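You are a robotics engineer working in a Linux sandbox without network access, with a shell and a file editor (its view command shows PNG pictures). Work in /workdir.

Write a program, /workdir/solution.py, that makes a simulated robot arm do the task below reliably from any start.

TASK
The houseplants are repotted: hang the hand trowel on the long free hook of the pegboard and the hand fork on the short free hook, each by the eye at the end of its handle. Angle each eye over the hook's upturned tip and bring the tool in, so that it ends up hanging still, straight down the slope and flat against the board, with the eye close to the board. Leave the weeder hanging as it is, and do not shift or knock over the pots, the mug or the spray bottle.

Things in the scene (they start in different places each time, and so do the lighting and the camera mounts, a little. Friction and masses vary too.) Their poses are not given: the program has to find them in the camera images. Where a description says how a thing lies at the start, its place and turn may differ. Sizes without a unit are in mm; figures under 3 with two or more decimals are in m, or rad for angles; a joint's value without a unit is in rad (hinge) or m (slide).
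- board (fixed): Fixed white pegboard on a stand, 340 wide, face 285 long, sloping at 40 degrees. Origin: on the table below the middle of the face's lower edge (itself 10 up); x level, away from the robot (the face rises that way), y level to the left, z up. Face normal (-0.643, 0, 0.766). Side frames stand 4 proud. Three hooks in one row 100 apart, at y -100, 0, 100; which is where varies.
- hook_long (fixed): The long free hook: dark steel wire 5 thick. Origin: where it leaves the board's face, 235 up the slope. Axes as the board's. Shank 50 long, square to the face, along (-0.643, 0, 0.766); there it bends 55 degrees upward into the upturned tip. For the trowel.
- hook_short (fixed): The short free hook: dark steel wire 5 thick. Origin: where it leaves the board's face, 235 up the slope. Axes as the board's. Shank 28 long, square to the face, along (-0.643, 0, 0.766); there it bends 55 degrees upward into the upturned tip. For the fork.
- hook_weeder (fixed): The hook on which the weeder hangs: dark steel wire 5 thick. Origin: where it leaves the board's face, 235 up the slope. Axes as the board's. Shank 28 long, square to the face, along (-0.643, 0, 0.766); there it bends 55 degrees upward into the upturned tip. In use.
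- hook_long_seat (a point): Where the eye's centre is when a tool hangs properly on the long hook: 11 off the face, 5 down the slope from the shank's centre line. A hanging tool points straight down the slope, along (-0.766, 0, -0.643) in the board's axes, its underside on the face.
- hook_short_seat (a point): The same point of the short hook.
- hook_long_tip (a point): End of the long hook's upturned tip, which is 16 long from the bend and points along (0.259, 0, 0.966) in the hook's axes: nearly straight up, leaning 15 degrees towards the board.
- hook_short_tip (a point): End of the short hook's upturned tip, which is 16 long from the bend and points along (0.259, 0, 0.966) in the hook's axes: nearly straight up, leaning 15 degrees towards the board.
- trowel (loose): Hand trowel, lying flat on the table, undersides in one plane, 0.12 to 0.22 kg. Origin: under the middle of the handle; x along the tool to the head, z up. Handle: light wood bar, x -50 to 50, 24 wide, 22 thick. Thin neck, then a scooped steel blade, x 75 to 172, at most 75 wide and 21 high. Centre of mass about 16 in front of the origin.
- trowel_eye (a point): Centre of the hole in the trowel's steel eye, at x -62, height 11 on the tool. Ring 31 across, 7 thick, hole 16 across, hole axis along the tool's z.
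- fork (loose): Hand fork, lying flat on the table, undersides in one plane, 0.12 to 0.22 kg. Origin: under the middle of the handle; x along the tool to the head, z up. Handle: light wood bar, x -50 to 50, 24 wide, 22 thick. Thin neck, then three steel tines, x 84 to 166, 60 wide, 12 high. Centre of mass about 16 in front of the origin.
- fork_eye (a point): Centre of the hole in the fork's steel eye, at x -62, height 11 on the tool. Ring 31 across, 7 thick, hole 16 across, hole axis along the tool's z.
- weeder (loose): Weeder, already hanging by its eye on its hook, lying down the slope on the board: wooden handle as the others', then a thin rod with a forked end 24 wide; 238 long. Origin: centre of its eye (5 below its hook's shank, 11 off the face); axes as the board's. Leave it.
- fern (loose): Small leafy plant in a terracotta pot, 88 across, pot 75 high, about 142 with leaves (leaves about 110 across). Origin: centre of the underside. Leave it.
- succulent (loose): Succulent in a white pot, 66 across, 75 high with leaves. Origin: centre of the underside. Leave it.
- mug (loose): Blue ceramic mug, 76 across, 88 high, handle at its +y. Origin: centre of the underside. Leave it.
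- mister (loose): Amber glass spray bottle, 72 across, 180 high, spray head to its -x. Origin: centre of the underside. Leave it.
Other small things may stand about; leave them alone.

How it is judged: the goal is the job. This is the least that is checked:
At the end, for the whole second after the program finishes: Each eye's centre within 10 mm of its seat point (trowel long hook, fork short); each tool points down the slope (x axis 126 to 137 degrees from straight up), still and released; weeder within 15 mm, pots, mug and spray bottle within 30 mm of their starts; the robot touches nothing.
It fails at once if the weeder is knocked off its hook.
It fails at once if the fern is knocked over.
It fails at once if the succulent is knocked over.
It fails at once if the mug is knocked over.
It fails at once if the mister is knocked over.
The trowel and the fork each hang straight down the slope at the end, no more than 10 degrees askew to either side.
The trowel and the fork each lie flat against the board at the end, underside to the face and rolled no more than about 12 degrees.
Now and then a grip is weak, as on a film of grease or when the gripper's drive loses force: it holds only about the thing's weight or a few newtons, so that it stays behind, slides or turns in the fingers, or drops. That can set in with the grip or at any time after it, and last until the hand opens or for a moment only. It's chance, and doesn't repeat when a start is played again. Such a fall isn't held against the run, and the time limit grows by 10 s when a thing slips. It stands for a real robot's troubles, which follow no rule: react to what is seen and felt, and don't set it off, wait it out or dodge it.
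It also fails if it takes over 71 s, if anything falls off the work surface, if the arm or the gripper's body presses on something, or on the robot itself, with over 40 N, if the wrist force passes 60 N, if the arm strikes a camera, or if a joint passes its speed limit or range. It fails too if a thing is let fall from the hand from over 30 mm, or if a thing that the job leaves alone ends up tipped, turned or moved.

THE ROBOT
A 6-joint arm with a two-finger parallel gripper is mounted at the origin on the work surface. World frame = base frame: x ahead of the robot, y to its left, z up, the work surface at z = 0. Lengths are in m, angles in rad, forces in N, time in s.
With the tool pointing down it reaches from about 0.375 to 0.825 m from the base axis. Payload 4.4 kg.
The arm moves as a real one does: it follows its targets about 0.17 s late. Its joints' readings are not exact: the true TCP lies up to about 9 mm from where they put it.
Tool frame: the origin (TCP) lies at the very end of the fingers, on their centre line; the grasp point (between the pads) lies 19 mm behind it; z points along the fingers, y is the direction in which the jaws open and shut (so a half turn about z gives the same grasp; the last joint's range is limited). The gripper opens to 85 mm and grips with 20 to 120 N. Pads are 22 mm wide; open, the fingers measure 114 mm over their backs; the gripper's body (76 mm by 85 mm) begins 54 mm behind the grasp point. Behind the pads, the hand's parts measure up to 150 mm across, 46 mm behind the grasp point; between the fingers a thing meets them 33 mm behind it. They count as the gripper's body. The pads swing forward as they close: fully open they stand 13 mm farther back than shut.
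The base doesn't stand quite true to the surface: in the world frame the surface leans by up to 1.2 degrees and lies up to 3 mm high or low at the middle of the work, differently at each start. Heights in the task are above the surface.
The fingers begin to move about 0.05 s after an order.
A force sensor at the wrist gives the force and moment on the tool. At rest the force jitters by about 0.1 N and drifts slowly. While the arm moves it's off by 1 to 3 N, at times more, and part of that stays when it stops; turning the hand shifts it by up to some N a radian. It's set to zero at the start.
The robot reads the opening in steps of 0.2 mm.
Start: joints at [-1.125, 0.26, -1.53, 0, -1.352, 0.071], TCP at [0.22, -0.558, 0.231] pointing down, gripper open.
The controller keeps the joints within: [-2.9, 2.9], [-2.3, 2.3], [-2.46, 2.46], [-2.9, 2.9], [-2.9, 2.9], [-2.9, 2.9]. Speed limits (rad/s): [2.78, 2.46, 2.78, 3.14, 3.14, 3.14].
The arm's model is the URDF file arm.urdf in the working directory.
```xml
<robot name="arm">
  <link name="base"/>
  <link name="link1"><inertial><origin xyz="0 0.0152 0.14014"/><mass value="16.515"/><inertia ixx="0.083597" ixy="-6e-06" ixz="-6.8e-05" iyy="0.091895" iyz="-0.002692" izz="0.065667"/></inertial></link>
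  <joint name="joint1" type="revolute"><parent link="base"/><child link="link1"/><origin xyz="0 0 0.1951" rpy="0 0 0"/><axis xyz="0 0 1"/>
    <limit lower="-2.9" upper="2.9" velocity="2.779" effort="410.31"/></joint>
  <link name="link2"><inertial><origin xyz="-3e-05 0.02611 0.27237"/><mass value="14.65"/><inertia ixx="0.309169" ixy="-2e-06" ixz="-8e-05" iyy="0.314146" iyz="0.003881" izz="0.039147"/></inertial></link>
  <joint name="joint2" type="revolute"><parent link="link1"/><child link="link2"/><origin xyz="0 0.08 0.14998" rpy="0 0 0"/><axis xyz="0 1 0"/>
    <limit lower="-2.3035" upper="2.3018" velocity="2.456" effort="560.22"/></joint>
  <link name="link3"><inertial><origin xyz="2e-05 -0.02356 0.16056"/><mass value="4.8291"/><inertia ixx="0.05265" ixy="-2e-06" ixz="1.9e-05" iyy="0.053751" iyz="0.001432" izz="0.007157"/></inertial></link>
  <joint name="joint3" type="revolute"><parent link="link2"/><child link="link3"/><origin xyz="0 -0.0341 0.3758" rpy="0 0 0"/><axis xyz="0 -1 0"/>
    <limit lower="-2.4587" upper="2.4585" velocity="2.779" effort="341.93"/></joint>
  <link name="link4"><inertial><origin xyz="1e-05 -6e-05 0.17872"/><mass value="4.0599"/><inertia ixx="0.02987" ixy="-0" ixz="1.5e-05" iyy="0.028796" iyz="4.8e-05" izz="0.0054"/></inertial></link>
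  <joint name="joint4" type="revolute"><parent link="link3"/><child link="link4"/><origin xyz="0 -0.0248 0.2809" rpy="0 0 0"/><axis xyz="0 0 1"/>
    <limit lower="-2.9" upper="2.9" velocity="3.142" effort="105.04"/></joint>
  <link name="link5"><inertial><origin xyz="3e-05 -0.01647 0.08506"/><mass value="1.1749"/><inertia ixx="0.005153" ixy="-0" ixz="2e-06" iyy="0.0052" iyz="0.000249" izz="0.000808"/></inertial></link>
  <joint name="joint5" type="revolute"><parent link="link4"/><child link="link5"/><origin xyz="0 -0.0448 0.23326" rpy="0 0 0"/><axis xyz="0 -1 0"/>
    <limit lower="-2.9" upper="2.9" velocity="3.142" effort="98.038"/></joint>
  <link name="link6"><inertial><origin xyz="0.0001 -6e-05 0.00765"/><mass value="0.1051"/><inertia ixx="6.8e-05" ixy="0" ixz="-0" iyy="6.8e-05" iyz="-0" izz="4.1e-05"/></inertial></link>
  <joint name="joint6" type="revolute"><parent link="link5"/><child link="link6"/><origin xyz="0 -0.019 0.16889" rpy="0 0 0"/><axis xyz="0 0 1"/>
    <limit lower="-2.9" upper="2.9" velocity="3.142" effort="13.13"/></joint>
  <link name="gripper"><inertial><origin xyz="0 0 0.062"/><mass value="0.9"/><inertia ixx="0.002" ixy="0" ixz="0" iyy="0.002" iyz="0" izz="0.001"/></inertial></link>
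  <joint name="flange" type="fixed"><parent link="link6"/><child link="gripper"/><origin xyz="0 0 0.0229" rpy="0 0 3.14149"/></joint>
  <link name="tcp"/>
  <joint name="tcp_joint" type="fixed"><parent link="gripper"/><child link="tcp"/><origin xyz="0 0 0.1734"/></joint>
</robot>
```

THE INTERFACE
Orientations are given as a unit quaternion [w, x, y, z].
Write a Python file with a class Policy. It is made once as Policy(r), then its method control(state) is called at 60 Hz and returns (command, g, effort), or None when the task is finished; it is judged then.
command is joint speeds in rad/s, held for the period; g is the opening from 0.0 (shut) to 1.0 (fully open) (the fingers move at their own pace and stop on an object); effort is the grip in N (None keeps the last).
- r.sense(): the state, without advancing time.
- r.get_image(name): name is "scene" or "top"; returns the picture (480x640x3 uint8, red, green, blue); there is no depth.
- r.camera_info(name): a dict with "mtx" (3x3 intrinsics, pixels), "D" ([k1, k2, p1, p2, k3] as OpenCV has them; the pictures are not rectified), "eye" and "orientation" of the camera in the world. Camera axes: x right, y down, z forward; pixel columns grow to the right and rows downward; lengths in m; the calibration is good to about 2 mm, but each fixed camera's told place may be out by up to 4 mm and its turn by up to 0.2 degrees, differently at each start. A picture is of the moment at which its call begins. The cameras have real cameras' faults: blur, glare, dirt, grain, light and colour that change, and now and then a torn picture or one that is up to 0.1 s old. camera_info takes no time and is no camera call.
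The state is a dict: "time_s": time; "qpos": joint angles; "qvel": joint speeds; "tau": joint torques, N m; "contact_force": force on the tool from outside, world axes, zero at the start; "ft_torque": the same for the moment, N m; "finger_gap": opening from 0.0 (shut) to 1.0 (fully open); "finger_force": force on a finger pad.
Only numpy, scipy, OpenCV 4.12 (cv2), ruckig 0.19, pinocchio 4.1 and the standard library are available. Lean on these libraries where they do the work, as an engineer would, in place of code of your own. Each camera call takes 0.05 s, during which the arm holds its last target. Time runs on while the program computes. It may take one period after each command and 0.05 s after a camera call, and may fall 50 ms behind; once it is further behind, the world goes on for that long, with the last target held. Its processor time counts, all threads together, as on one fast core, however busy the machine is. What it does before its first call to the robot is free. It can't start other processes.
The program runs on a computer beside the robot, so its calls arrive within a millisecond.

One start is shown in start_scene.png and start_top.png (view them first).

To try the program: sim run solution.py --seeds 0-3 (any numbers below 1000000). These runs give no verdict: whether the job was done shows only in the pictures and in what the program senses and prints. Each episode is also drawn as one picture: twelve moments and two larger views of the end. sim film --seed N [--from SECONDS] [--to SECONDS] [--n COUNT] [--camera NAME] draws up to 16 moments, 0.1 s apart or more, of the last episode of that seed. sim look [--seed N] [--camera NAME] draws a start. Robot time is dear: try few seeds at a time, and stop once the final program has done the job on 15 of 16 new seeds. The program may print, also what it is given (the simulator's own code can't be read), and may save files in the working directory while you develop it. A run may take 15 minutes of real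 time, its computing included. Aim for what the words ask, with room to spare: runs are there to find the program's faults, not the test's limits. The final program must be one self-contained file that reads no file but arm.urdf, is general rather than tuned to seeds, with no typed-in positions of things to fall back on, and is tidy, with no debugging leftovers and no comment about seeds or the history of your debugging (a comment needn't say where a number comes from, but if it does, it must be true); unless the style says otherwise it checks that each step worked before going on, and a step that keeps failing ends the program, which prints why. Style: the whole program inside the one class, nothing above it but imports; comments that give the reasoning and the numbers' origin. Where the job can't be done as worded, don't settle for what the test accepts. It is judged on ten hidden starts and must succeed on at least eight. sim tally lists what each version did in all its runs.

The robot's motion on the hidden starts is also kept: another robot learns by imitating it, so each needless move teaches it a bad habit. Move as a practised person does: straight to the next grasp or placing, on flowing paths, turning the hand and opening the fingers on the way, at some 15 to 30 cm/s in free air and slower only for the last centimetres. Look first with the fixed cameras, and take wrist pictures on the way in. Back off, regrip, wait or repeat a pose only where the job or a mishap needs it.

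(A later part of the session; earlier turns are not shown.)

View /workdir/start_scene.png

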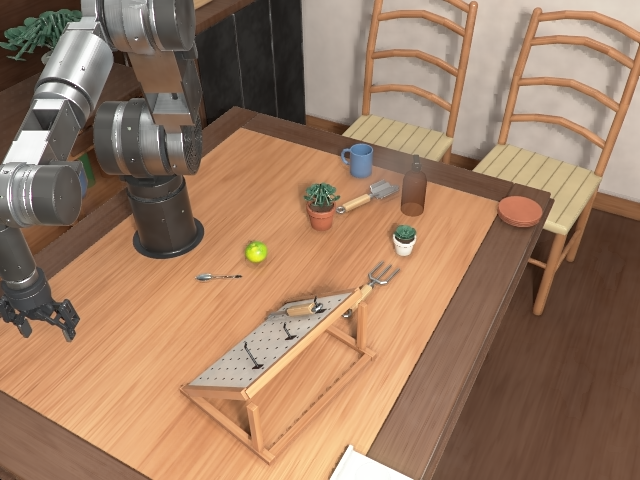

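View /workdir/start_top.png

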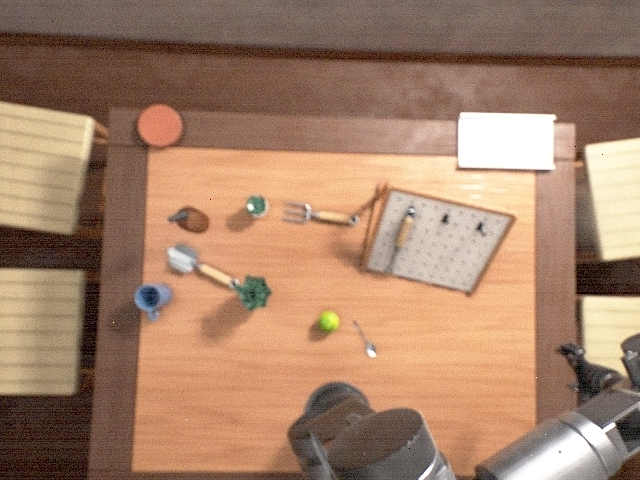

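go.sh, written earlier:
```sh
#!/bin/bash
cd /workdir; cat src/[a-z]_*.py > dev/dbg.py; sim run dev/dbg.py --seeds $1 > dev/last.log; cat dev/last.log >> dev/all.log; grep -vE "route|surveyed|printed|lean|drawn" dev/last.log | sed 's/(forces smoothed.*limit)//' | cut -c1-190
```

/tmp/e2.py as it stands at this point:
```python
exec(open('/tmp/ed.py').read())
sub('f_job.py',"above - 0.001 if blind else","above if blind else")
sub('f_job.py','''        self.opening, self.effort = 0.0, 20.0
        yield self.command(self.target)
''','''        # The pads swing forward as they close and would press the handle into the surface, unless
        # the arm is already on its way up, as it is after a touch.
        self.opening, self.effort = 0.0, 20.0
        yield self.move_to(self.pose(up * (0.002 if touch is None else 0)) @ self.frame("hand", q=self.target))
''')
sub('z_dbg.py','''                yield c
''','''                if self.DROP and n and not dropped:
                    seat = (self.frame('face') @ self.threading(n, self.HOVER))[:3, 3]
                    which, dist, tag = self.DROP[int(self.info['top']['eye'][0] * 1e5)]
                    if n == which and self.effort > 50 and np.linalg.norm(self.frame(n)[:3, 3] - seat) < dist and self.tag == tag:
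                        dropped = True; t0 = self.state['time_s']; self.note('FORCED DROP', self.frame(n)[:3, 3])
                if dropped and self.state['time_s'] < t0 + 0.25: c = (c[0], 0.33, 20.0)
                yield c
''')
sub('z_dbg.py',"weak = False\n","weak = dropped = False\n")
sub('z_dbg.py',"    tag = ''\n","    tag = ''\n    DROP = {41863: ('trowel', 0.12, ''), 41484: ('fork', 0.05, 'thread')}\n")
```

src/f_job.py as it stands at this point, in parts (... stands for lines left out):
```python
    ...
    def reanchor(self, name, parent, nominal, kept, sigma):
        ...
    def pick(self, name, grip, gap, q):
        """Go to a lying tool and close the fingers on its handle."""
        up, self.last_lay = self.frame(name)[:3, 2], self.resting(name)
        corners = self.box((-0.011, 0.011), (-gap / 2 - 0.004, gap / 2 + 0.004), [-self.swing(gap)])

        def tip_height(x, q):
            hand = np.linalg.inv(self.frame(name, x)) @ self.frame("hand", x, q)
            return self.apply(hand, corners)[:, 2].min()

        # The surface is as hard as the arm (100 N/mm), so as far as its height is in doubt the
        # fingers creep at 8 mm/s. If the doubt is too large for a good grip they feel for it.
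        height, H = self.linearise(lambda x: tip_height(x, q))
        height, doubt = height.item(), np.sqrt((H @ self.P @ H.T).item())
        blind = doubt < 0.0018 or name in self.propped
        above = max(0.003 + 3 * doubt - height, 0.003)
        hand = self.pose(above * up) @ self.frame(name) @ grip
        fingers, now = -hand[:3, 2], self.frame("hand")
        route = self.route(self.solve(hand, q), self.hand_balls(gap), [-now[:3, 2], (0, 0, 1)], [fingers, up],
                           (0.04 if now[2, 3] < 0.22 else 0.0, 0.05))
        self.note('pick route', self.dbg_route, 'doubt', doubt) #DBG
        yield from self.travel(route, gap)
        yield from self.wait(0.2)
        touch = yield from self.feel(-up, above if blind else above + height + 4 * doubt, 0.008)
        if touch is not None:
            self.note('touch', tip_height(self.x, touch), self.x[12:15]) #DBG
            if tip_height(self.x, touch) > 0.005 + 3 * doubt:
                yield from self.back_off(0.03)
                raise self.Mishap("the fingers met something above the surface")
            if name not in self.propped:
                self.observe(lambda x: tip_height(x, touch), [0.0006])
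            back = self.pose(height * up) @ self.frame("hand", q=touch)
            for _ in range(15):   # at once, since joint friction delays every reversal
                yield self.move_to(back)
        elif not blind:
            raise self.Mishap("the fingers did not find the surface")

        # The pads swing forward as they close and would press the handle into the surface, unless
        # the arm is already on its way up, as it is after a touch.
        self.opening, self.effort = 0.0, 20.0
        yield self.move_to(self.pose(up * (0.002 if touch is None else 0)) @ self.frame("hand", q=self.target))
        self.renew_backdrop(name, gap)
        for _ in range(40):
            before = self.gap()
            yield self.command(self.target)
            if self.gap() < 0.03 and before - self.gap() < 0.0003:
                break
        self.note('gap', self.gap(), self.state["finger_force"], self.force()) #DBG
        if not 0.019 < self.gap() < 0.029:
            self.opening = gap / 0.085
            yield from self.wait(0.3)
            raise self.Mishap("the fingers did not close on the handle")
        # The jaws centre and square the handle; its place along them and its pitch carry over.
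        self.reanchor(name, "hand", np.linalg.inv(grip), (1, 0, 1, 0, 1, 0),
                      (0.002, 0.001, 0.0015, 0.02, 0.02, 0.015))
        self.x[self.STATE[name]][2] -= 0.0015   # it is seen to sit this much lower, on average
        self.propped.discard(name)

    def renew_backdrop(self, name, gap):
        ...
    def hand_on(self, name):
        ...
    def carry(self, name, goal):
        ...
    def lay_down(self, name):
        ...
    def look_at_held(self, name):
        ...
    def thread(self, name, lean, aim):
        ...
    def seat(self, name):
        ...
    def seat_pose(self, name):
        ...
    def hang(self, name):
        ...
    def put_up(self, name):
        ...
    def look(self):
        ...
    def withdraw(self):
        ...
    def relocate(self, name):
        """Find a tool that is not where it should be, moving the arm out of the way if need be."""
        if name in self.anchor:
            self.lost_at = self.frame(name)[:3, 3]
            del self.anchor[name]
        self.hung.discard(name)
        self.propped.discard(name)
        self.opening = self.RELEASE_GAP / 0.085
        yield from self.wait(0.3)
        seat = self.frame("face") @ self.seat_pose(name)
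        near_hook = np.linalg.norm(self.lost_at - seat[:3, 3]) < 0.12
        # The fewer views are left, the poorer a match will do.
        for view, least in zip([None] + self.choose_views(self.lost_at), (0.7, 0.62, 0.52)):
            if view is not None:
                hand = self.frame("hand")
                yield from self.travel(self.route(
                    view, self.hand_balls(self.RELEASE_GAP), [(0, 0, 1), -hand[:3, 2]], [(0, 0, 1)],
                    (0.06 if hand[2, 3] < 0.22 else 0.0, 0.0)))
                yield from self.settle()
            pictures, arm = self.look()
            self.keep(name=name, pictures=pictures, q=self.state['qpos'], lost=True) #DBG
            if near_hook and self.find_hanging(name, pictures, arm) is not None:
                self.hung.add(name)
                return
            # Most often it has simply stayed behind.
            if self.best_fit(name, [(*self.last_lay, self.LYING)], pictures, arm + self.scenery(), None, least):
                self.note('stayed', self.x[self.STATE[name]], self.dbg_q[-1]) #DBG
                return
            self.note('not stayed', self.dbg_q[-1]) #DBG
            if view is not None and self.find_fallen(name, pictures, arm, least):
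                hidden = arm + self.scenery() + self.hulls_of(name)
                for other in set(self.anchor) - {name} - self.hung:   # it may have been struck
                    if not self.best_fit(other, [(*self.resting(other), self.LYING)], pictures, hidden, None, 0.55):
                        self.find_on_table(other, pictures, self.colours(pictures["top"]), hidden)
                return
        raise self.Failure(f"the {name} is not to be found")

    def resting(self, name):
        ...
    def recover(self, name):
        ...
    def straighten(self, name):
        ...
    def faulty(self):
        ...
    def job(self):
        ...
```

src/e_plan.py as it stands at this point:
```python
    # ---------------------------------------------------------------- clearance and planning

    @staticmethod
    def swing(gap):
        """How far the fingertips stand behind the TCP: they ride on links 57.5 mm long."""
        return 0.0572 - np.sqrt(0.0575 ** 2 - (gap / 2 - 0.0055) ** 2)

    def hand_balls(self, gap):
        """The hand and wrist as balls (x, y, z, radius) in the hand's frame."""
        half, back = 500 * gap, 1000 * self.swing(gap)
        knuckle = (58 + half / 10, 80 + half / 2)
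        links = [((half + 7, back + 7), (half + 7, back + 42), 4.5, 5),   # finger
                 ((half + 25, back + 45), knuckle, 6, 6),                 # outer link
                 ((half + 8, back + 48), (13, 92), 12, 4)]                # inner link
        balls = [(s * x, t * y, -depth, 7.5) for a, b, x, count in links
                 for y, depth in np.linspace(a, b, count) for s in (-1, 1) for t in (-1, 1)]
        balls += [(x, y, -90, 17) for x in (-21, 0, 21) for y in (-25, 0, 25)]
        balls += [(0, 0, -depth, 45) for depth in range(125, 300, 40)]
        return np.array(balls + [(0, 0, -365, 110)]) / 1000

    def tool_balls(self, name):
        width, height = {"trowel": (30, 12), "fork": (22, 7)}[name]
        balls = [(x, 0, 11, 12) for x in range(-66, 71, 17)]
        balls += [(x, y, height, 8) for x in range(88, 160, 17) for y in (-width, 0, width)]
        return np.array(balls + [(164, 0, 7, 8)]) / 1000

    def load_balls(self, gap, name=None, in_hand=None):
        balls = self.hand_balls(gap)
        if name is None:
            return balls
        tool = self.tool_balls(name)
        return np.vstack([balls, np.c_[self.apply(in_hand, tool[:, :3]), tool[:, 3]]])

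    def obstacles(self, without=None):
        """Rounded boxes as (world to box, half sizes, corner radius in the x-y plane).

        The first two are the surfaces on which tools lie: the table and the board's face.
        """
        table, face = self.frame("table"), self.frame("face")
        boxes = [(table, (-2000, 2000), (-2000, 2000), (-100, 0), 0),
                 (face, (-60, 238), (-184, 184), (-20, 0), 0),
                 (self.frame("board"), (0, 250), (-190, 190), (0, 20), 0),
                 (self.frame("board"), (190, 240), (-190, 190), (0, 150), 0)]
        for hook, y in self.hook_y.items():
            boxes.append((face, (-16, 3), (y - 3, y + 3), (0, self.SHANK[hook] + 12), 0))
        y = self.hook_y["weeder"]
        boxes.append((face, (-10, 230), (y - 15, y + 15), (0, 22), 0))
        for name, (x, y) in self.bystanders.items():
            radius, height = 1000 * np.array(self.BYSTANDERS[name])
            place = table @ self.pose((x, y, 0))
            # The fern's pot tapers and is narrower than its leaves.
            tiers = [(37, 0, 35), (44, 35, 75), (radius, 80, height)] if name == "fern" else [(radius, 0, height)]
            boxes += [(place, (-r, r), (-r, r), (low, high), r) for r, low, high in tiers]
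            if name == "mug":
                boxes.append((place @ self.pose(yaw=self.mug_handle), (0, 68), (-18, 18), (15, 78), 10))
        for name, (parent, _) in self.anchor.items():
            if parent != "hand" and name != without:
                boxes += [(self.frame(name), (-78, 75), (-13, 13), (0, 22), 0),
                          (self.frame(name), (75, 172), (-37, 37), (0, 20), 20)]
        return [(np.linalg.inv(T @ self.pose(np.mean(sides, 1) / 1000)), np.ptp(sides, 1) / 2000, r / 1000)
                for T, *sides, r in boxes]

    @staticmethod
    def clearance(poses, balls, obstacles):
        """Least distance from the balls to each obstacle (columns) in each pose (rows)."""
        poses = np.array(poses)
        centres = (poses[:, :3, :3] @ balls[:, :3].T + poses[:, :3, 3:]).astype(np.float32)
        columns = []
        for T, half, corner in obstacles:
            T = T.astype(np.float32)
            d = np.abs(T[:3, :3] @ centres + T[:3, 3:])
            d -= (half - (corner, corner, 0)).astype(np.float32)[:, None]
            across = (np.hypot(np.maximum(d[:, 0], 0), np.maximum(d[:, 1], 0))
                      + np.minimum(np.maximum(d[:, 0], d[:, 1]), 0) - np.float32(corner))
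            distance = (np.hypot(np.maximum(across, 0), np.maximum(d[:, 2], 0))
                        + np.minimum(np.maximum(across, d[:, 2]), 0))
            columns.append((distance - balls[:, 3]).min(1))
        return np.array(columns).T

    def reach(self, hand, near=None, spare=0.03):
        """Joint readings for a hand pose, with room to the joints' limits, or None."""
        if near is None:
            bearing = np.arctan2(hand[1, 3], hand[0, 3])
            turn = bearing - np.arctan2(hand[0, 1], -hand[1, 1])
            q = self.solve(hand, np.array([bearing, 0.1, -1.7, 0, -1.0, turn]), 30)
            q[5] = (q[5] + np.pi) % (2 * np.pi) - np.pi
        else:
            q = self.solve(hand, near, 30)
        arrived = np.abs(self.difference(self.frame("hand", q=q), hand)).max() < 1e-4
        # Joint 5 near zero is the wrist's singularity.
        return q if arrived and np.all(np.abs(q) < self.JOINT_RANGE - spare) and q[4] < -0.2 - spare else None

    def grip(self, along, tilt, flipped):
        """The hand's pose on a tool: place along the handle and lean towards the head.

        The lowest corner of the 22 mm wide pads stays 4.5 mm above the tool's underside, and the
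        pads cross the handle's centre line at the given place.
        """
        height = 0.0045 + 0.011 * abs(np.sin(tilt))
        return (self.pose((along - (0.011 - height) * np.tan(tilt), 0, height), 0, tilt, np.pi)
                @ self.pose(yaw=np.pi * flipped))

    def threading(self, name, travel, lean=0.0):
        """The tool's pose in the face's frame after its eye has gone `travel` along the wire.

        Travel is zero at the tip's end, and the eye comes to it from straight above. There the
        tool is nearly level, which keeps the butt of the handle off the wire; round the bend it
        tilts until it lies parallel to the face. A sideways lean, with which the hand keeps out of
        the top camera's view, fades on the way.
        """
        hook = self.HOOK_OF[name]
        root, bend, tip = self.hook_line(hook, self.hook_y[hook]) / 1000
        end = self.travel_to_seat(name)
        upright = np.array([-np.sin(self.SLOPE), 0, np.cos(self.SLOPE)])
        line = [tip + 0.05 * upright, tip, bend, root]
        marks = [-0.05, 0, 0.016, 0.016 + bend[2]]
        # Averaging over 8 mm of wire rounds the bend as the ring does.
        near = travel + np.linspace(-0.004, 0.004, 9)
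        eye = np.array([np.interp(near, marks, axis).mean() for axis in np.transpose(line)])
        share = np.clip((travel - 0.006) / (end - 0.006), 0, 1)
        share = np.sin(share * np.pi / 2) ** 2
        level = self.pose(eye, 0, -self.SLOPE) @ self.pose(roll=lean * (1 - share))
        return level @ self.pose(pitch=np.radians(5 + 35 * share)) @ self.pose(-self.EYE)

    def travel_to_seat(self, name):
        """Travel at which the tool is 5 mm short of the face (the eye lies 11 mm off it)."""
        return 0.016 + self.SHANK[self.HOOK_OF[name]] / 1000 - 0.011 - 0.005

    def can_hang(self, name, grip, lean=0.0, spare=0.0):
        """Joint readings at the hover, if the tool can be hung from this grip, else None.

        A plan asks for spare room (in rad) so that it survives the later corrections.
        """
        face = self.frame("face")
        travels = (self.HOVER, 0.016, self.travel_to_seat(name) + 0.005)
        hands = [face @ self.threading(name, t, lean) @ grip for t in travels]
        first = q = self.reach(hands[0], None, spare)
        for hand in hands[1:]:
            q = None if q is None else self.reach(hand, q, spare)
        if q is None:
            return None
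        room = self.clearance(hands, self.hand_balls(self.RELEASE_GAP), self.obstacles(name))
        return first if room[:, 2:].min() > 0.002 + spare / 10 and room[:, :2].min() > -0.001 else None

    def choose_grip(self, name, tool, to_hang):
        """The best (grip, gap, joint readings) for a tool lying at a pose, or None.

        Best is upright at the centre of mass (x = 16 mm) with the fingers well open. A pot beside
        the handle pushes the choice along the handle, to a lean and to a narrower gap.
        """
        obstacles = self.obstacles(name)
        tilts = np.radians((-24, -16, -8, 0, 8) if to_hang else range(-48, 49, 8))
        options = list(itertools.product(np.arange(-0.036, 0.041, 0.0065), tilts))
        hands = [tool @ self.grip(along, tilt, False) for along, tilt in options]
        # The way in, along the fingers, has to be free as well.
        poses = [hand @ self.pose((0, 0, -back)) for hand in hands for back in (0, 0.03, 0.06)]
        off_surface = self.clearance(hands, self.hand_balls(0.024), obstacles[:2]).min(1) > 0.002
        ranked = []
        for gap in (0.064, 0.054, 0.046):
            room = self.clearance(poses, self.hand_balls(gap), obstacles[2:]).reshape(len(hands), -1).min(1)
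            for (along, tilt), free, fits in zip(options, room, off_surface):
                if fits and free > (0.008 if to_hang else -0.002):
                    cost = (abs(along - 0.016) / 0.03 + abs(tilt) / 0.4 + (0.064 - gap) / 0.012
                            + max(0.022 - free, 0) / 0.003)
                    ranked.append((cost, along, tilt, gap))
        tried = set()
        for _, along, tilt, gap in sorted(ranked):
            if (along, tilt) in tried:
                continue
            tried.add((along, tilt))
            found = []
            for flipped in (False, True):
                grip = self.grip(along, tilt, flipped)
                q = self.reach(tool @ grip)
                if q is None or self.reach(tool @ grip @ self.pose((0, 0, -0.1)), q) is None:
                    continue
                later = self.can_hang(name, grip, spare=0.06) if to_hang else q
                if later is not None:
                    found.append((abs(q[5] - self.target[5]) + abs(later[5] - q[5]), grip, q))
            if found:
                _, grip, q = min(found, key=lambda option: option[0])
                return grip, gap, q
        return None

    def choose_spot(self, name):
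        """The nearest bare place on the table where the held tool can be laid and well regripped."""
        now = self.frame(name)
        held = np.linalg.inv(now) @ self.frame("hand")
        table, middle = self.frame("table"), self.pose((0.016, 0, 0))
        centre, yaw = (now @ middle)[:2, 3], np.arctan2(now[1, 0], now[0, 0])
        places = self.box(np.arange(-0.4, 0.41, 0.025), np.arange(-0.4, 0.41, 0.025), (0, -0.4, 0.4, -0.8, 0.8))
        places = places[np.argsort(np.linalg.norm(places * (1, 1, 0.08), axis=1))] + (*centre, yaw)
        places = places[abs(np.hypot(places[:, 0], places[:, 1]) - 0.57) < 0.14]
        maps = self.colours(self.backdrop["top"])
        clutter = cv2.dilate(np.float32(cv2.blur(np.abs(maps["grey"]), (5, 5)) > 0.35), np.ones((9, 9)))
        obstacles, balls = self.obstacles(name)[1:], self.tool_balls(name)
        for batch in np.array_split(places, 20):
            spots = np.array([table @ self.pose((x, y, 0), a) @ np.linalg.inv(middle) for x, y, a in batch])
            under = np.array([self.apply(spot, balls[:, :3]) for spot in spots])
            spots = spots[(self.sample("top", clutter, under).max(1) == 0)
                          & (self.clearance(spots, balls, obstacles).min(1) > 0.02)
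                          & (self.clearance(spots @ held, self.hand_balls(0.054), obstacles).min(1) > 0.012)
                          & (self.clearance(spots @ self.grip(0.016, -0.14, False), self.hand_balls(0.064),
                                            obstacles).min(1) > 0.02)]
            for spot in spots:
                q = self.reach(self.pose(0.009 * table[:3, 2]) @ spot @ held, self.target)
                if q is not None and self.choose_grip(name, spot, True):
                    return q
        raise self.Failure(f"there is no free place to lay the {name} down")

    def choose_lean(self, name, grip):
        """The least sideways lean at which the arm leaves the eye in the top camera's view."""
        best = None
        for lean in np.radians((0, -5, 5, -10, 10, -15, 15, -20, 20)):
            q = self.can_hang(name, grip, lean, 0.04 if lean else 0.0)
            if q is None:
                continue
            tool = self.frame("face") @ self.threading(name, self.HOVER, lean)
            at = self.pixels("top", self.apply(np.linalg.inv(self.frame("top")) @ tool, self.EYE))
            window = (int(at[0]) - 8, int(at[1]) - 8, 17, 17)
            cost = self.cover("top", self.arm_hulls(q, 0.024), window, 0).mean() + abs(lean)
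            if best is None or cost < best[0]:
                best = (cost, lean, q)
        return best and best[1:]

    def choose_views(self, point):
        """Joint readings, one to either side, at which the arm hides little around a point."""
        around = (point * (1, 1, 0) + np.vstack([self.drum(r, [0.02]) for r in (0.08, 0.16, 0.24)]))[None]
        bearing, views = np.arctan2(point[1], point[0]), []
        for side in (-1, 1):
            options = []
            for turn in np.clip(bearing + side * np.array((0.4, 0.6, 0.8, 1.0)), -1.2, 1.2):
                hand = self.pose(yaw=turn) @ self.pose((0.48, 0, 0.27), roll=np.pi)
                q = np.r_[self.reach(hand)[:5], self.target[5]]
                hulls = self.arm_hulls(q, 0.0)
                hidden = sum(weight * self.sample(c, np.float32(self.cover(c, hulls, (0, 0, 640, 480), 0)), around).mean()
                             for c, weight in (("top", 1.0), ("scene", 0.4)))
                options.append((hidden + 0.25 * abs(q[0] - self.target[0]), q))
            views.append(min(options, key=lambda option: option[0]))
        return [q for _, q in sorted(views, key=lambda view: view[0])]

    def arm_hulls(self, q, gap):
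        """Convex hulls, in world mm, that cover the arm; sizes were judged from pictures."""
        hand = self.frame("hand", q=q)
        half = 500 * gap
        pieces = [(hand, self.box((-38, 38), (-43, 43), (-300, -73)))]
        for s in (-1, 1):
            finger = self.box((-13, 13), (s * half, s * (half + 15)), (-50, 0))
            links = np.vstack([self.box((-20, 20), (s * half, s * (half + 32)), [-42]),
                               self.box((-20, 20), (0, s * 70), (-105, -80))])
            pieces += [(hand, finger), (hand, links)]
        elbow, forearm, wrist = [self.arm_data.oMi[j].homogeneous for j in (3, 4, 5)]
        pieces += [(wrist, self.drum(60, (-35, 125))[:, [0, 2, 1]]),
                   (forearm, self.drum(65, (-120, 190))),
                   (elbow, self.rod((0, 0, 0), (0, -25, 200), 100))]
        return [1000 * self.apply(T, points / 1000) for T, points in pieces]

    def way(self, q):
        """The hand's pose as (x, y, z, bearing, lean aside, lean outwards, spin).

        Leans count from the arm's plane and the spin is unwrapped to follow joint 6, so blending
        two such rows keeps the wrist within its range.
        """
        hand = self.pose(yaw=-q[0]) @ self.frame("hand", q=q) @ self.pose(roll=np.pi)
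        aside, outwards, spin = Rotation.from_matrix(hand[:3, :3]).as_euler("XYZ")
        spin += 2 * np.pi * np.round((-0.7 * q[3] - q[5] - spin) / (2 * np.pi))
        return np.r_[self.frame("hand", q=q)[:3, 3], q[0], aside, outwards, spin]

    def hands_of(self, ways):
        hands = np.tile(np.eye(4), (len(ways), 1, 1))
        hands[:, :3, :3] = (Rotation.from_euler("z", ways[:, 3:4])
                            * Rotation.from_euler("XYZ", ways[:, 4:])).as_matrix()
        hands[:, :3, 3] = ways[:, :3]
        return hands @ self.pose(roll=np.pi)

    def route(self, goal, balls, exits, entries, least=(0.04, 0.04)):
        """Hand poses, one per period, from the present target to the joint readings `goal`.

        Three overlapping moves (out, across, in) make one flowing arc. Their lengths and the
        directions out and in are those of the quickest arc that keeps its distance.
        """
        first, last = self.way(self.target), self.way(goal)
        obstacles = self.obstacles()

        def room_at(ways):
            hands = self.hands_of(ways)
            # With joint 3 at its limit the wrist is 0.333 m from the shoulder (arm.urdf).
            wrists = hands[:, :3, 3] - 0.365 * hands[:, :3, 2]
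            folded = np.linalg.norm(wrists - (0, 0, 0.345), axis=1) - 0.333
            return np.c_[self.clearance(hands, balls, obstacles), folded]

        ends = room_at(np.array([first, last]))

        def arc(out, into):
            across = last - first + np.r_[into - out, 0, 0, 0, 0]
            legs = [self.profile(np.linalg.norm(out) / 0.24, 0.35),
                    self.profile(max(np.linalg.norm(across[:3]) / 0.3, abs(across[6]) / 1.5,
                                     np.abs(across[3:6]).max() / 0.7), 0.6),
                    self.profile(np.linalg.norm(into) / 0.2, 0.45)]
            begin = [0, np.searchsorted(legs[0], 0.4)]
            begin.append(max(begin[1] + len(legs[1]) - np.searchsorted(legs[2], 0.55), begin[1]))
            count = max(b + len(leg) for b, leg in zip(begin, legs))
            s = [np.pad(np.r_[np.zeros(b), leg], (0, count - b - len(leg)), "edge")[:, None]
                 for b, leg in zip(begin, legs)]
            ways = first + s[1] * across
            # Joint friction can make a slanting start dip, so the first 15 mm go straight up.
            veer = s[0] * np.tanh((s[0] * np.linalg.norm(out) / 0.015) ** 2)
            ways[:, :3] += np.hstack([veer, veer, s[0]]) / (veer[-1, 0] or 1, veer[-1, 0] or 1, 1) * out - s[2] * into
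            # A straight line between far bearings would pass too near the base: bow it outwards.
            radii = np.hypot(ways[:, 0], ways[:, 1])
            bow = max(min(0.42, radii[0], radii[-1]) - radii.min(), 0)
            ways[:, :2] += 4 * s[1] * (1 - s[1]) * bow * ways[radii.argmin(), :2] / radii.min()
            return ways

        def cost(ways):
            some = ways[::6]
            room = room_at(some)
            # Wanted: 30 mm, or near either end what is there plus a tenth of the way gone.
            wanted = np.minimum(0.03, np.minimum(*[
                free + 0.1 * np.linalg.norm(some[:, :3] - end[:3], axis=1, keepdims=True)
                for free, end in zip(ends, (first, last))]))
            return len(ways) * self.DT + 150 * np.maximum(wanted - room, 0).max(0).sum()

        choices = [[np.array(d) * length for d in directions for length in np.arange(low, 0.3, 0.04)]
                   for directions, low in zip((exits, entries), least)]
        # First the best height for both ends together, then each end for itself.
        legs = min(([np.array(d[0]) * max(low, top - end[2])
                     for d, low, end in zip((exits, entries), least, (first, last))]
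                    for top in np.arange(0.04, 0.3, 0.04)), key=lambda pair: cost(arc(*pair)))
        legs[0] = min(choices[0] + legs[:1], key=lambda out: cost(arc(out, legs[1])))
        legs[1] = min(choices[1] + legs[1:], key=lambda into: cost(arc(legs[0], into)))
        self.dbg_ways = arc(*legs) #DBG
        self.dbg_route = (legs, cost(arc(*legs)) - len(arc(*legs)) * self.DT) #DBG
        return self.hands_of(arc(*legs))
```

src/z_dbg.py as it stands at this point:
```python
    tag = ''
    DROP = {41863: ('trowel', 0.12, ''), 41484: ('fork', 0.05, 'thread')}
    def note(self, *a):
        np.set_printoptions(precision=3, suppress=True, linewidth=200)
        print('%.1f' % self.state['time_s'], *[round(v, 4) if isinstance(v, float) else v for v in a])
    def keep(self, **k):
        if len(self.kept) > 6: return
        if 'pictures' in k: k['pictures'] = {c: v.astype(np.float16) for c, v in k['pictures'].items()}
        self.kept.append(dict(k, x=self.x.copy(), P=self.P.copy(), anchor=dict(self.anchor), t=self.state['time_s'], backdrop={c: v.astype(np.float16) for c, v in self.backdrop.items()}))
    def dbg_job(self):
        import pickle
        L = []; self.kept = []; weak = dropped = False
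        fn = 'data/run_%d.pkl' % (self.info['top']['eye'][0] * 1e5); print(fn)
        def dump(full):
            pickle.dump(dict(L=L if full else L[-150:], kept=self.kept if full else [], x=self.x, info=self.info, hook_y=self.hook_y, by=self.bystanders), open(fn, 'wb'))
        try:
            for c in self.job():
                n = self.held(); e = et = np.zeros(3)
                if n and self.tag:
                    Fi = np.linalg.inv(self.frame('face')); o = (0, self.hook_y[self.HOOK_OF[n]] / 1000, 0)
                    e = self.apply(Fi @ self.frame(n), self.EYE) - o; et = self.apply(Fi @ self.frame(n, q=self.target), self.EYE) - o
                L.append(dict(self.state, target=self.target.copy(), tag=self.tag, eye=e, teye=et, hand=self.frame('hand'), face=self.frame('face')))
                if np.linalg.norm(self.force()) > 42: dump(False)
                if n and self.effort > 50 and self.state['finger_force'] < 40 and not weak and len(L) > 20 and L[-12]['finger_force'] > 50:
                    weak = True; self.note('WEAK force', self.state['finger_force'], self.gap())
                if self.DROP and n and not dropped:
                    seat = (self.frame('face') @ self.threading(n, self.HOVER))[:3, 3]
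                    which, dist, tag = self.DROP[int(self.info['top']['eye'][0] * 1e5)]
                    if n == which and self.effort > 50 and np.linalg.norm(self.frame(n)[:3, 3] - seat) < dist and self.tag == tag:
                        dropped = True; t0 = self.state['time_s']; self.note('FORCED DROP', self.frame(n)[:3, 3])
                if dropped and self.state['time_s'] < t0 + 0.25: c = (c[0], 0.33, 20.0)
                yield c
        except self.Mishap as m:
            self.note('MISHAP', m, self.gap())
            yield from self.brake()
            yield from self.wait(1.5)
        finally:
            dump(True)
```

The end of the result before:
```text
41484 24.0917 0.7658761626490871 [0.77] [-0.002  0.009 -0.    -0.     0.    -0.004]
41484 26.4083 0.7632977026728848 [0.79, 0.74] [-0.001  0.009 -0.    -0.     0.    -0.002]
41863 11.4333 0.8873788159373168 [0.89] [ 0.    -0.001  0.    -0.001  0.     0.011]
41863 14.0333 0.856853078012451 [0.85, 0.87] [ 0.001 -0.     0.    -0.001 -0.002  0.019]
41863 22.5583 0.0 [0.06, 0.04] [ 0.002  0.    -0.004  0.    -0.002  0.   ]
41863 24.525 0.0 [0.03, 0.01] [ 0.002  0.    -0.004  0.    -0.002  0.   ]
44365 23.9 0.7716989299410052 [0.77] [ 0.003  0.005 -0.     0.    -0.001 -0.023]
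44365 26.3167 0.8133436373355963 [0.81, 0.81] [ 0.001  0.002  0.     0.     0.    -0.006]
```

```bash
cd /workdir; cat > /tmp/e4.py <<'EOF'
exec(open('/tmp/ed.py').read())
sub('f_job.py',"arm + self.scenery(), None, least):","arm + self.scenery(), None, 0.6):")
sub('f_job.py','''        # The fewer views are left, the poorer a match will do.
        for view, least in zip([None] + self.choose_views(self.lost_at), (0.7, 0.62, 0.52)):
            if view is not None:
                hand = self.frame("hand")
                yield from self.travel(self.route(
                    view, self.hand_balls(self.RELEASE_GAP), [(0, 0, 1), -hand[:3, 2]], [(0, 0, 1)],
                    (0.06 if hand[2, 3] < 0.22 else 0.0, 0.0)))
''','''        # A first look from where the arm stands, then from one side, then, content with a poorer
        # match, from the other.
        for side, least in ((None, None), (0, 0.62), (1, 0.52)):
            if side is not None:
                views = views if side else self.choose_views(self.lost_at)
                exits = [(0, 0, 1), -self.frame("hand")[:3, 2]]
                yield from self.travel(self.route(views[side], self.hand_balls(self.RELEASE_GAP),
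                                                  exits, [(0, 0, 1)], (0.06, 0.0)))
''')
sub('f_job.py',"if view is not None and self.find_fallen","if side is not None and self.find_fallen")
sub('f_job.py',"        near_hook = np.linalg.norm(self.lost_at - seat[:3, 3]) < 0.12\n","        near_hook, views = np.linalg.norm(self.lost_at - seat[:3, 3]) < 0.12, None\n")
sub('f_job.py',"views = views if side else self.choose_views","views = views or self.choose_views")
sub('f_job.py','''        fingers, now = -hand[:3, 2], self.frame("hand")
        route = self.route(self.solve(hand, q), self.hand_balls(gap), [-now[:3, 2], (0, 0, 1)], [fingers, up],
                           (0.04 if now[2, 3] < 0.22 else 0.0, 0.05))
''','''        exits, entries = [-self.frame("hand")[:3, 2], (0, 0, 1)], [-hand[:3, 2], up]
        route = self.route(self.solve(hand, q), self.hand_balls(gap), exits, entries, (0.04, 0.05))
''')
sub('e_plan.py','''        ends = room_at(np.array([first, last]))
''','''        ends = room_at(np.array([first, last]))
        if ends[0, :-1].min() > 0.02:   # already in the clear
            least = (0.0, least[1])
''')
sub('e_plan.py','least=(0.04, 0.04)):','least):')
sub('e_plan.py','''        directions out and in are those of the quickest arc that keeps its distance.
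''','''        directions out and in are those of the quickest arc that keeps its distance.
        exits, entries: the directions to choose from. least: the shortest ways out and in.
''')
sub('z_dbg.py',"{41863: ('trowel', 0.12, ''), 41484: ('fork', 0.05, 'thread')}","{41484: ('trowel', 0.25, '', 0.07), 44365: ('fork', 0.05, 'thread', 0.25)}")
sub('z_dbg.py',"which, dist, tag =","which, dist, tag, span =")
sub('z_dbg.py',"t0 + 0.25: c = (c[0], 0.33, 20.0)","t0 + span: c = (c[0], 0.3, 70.0)")
EOF
python3 /tmp/e4.py; dev/go.sh 9,11; grep drawn dev/last.log
```

```text
seed 9: ran (30.97 s, 2.42 s of it while the program computed)
  peaks : {'wrist_N': 11.72, 'joint_speed': 0.49}
    data/run_44365.pkl
    0.0 trowel grip [0.023 0.    0.006] 0.1392 (0.064, array([ 0.776,  0.664, -1.498, -0.155, -1.01 , -1.453]))
    9.4 touch -0.0058 [ 0.001  0.013 -0.001]
    10.0 gap 0.0235 20.9294 [-0.188  0.175  2.301]
    13.7 look [0.711 2.72  0.69  6.719] [ 3.612 -1.903 -0.347] inhand [ 0.877 -0.05  -2.592 10.071 -7.39  -6.778] arm [ -0.261 -10.757   6.028  -0.204  -0.542   0.48 ]
    17.2 waited 0.0
    17.9 tug [ 6.173  0.003 14.783]
    18.1 fork grip [0.016 0.    0.004] 0.0 (0.064, array([ 0.343,  0.283, -2.019,  0.002, -0.869,  2.614]))
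    22.4 gap 0.0235 20.2406 [0.89  1.353 7.793]
    23.9 WEAK force 31.0858 0.0231
    26.5 look [0.577 2.39  0.743 6.05 ] [ 3.485 -0.284 -2.783] inhand [-0.536  0.181 -5.726 -6.922 -9.629 -6.691] arm [-0.306 -9.201  5.162 -1.018 -0.835  0.808]
    26.7 FORCED DROP [ 0.468 -0.297  0.202]
    Setback with the fork at 27.1 s: it slipped out of the fingers
    27.9 hanging fork [ 2.718 -8.518 -0.751] 0.9099 [0.63, 0.69]
    29.4 hanging trowel [ 4.557 -9.881 -1.789] 0.5983 [0.59, 0.68]
    29.4 hanging fork [ 9.041 -9.029 -2.065] 3.9405 [0.71, 0.76]
    Both tools are seen to hang well at 29.4 s.
seed 11: ran (46.31 s, 3.92 s of it while the program computed)
  peaks : {'wrist_N': 16.14, 'joint_speed': 0.31}
    data/run_41484.pkl
    0.0 trowel grip [-0.035  0.     0.008] 0.2756 (0.064, array([ 0.627,  0.56 , -1.673, -0.081, -1.19 , -0.221]))
    8.3 touch -0.005 [-0.    -0.002 -0.004]
    8.9 gap 0.0235 19.6683 [1.357 1.234 5.79 ]
    Setback with the trowel at 9.5 s: it slipped out of the fingers
    10.3 stayed [ 0.001  0.     0.     0.     0.001 -0.029] [0.81, 0.87]
    10.3 trowel grip [-0.035  0.     0.008] 0.2756 (0.064, array([ 0.62 ,  0.566, -1.676, -0.075, -1.187, -0.201]))
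    12.7 gap 0.0235 19.6066 [-0.166  0.623  9.383]
    14.6 FORCED DROP [ 0.413 -0.076  0.143]
    14.7 WEAK force 24.7189 0.0235
    Setback with the trowel at 14.9 s: it slipped out of the fingers
    15.7 not stayed [0.02, 0.02]
    17.6 not stayed [0.05, 0.01]
    17.6 fallen [ 0.372 -0.105  0.   ] [-0.043  0.006 -3.03 ] [[0.05, 0.01], [0.62, 0.82], [0.33, 0.16], [0.35, 0.33]]
    17.6   sides 0.5638 0.7438
    17.6 trowel grip [0.017 0.    0.008] 0.2756 (0.064, array([-0.111,  0.244, -2.112, -0.075, -1.071, -0.183]))
    22.1 gap 0.0235 20.9709 [-1.723  1.96  10.164]
    24.8 look [0.676 3.967 0.576 1.7  ] [-3.766  4.877 -3.221] inhand [ -3.471   0.269  -2.187   7.289 -17.173   4.456] arm [ -6.052 -10.574   6.611  -2.583  -1.066  -0.263]
    28.5 waited 0.3167
    29.1 tug [ 3.078  0.209 15.452]
    29.4 fork grip [-0.01   0.     0.004] 0.0 (0.064, array([ 0.843,  0.538, -1.684, -0.004, -0.937,  1.356]))
    34.5 gap 0.0235 19.7806 [1.413 1.175 4.185]
    38.6 look [0.796 0.915 0.    0.   ] [ 0.508  1.009 -0.17 ] inhand [ 0.031  0.224 -3.535 -1.825 -9.428 -2.276] arm [ -6.415 -10.694   6.029  -2.508  -2.07   -0.236]
    42.1 waited 0.2667
    43.1 tug [ 6.982  0.101 16.201]
    44.7 hanging trowel [-1.676 -7.83  -0.255] 0.9659 [0.63, 0.48]
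    44.7 hanging fork [ 1.048 -4.67  -0.054] -0.8188 [0.5, 0.76]
    Both tools are seen to hang well at 44.7 s.
2 run
seed 9 drawn, picture: /workdir/pics/film_108_9.png
seed 11 drawn, picture: /workdir/pics/film_108_11.png
```

View /workdir/pics/film_108_9.png

View /workdir/pics/film_108_11.png

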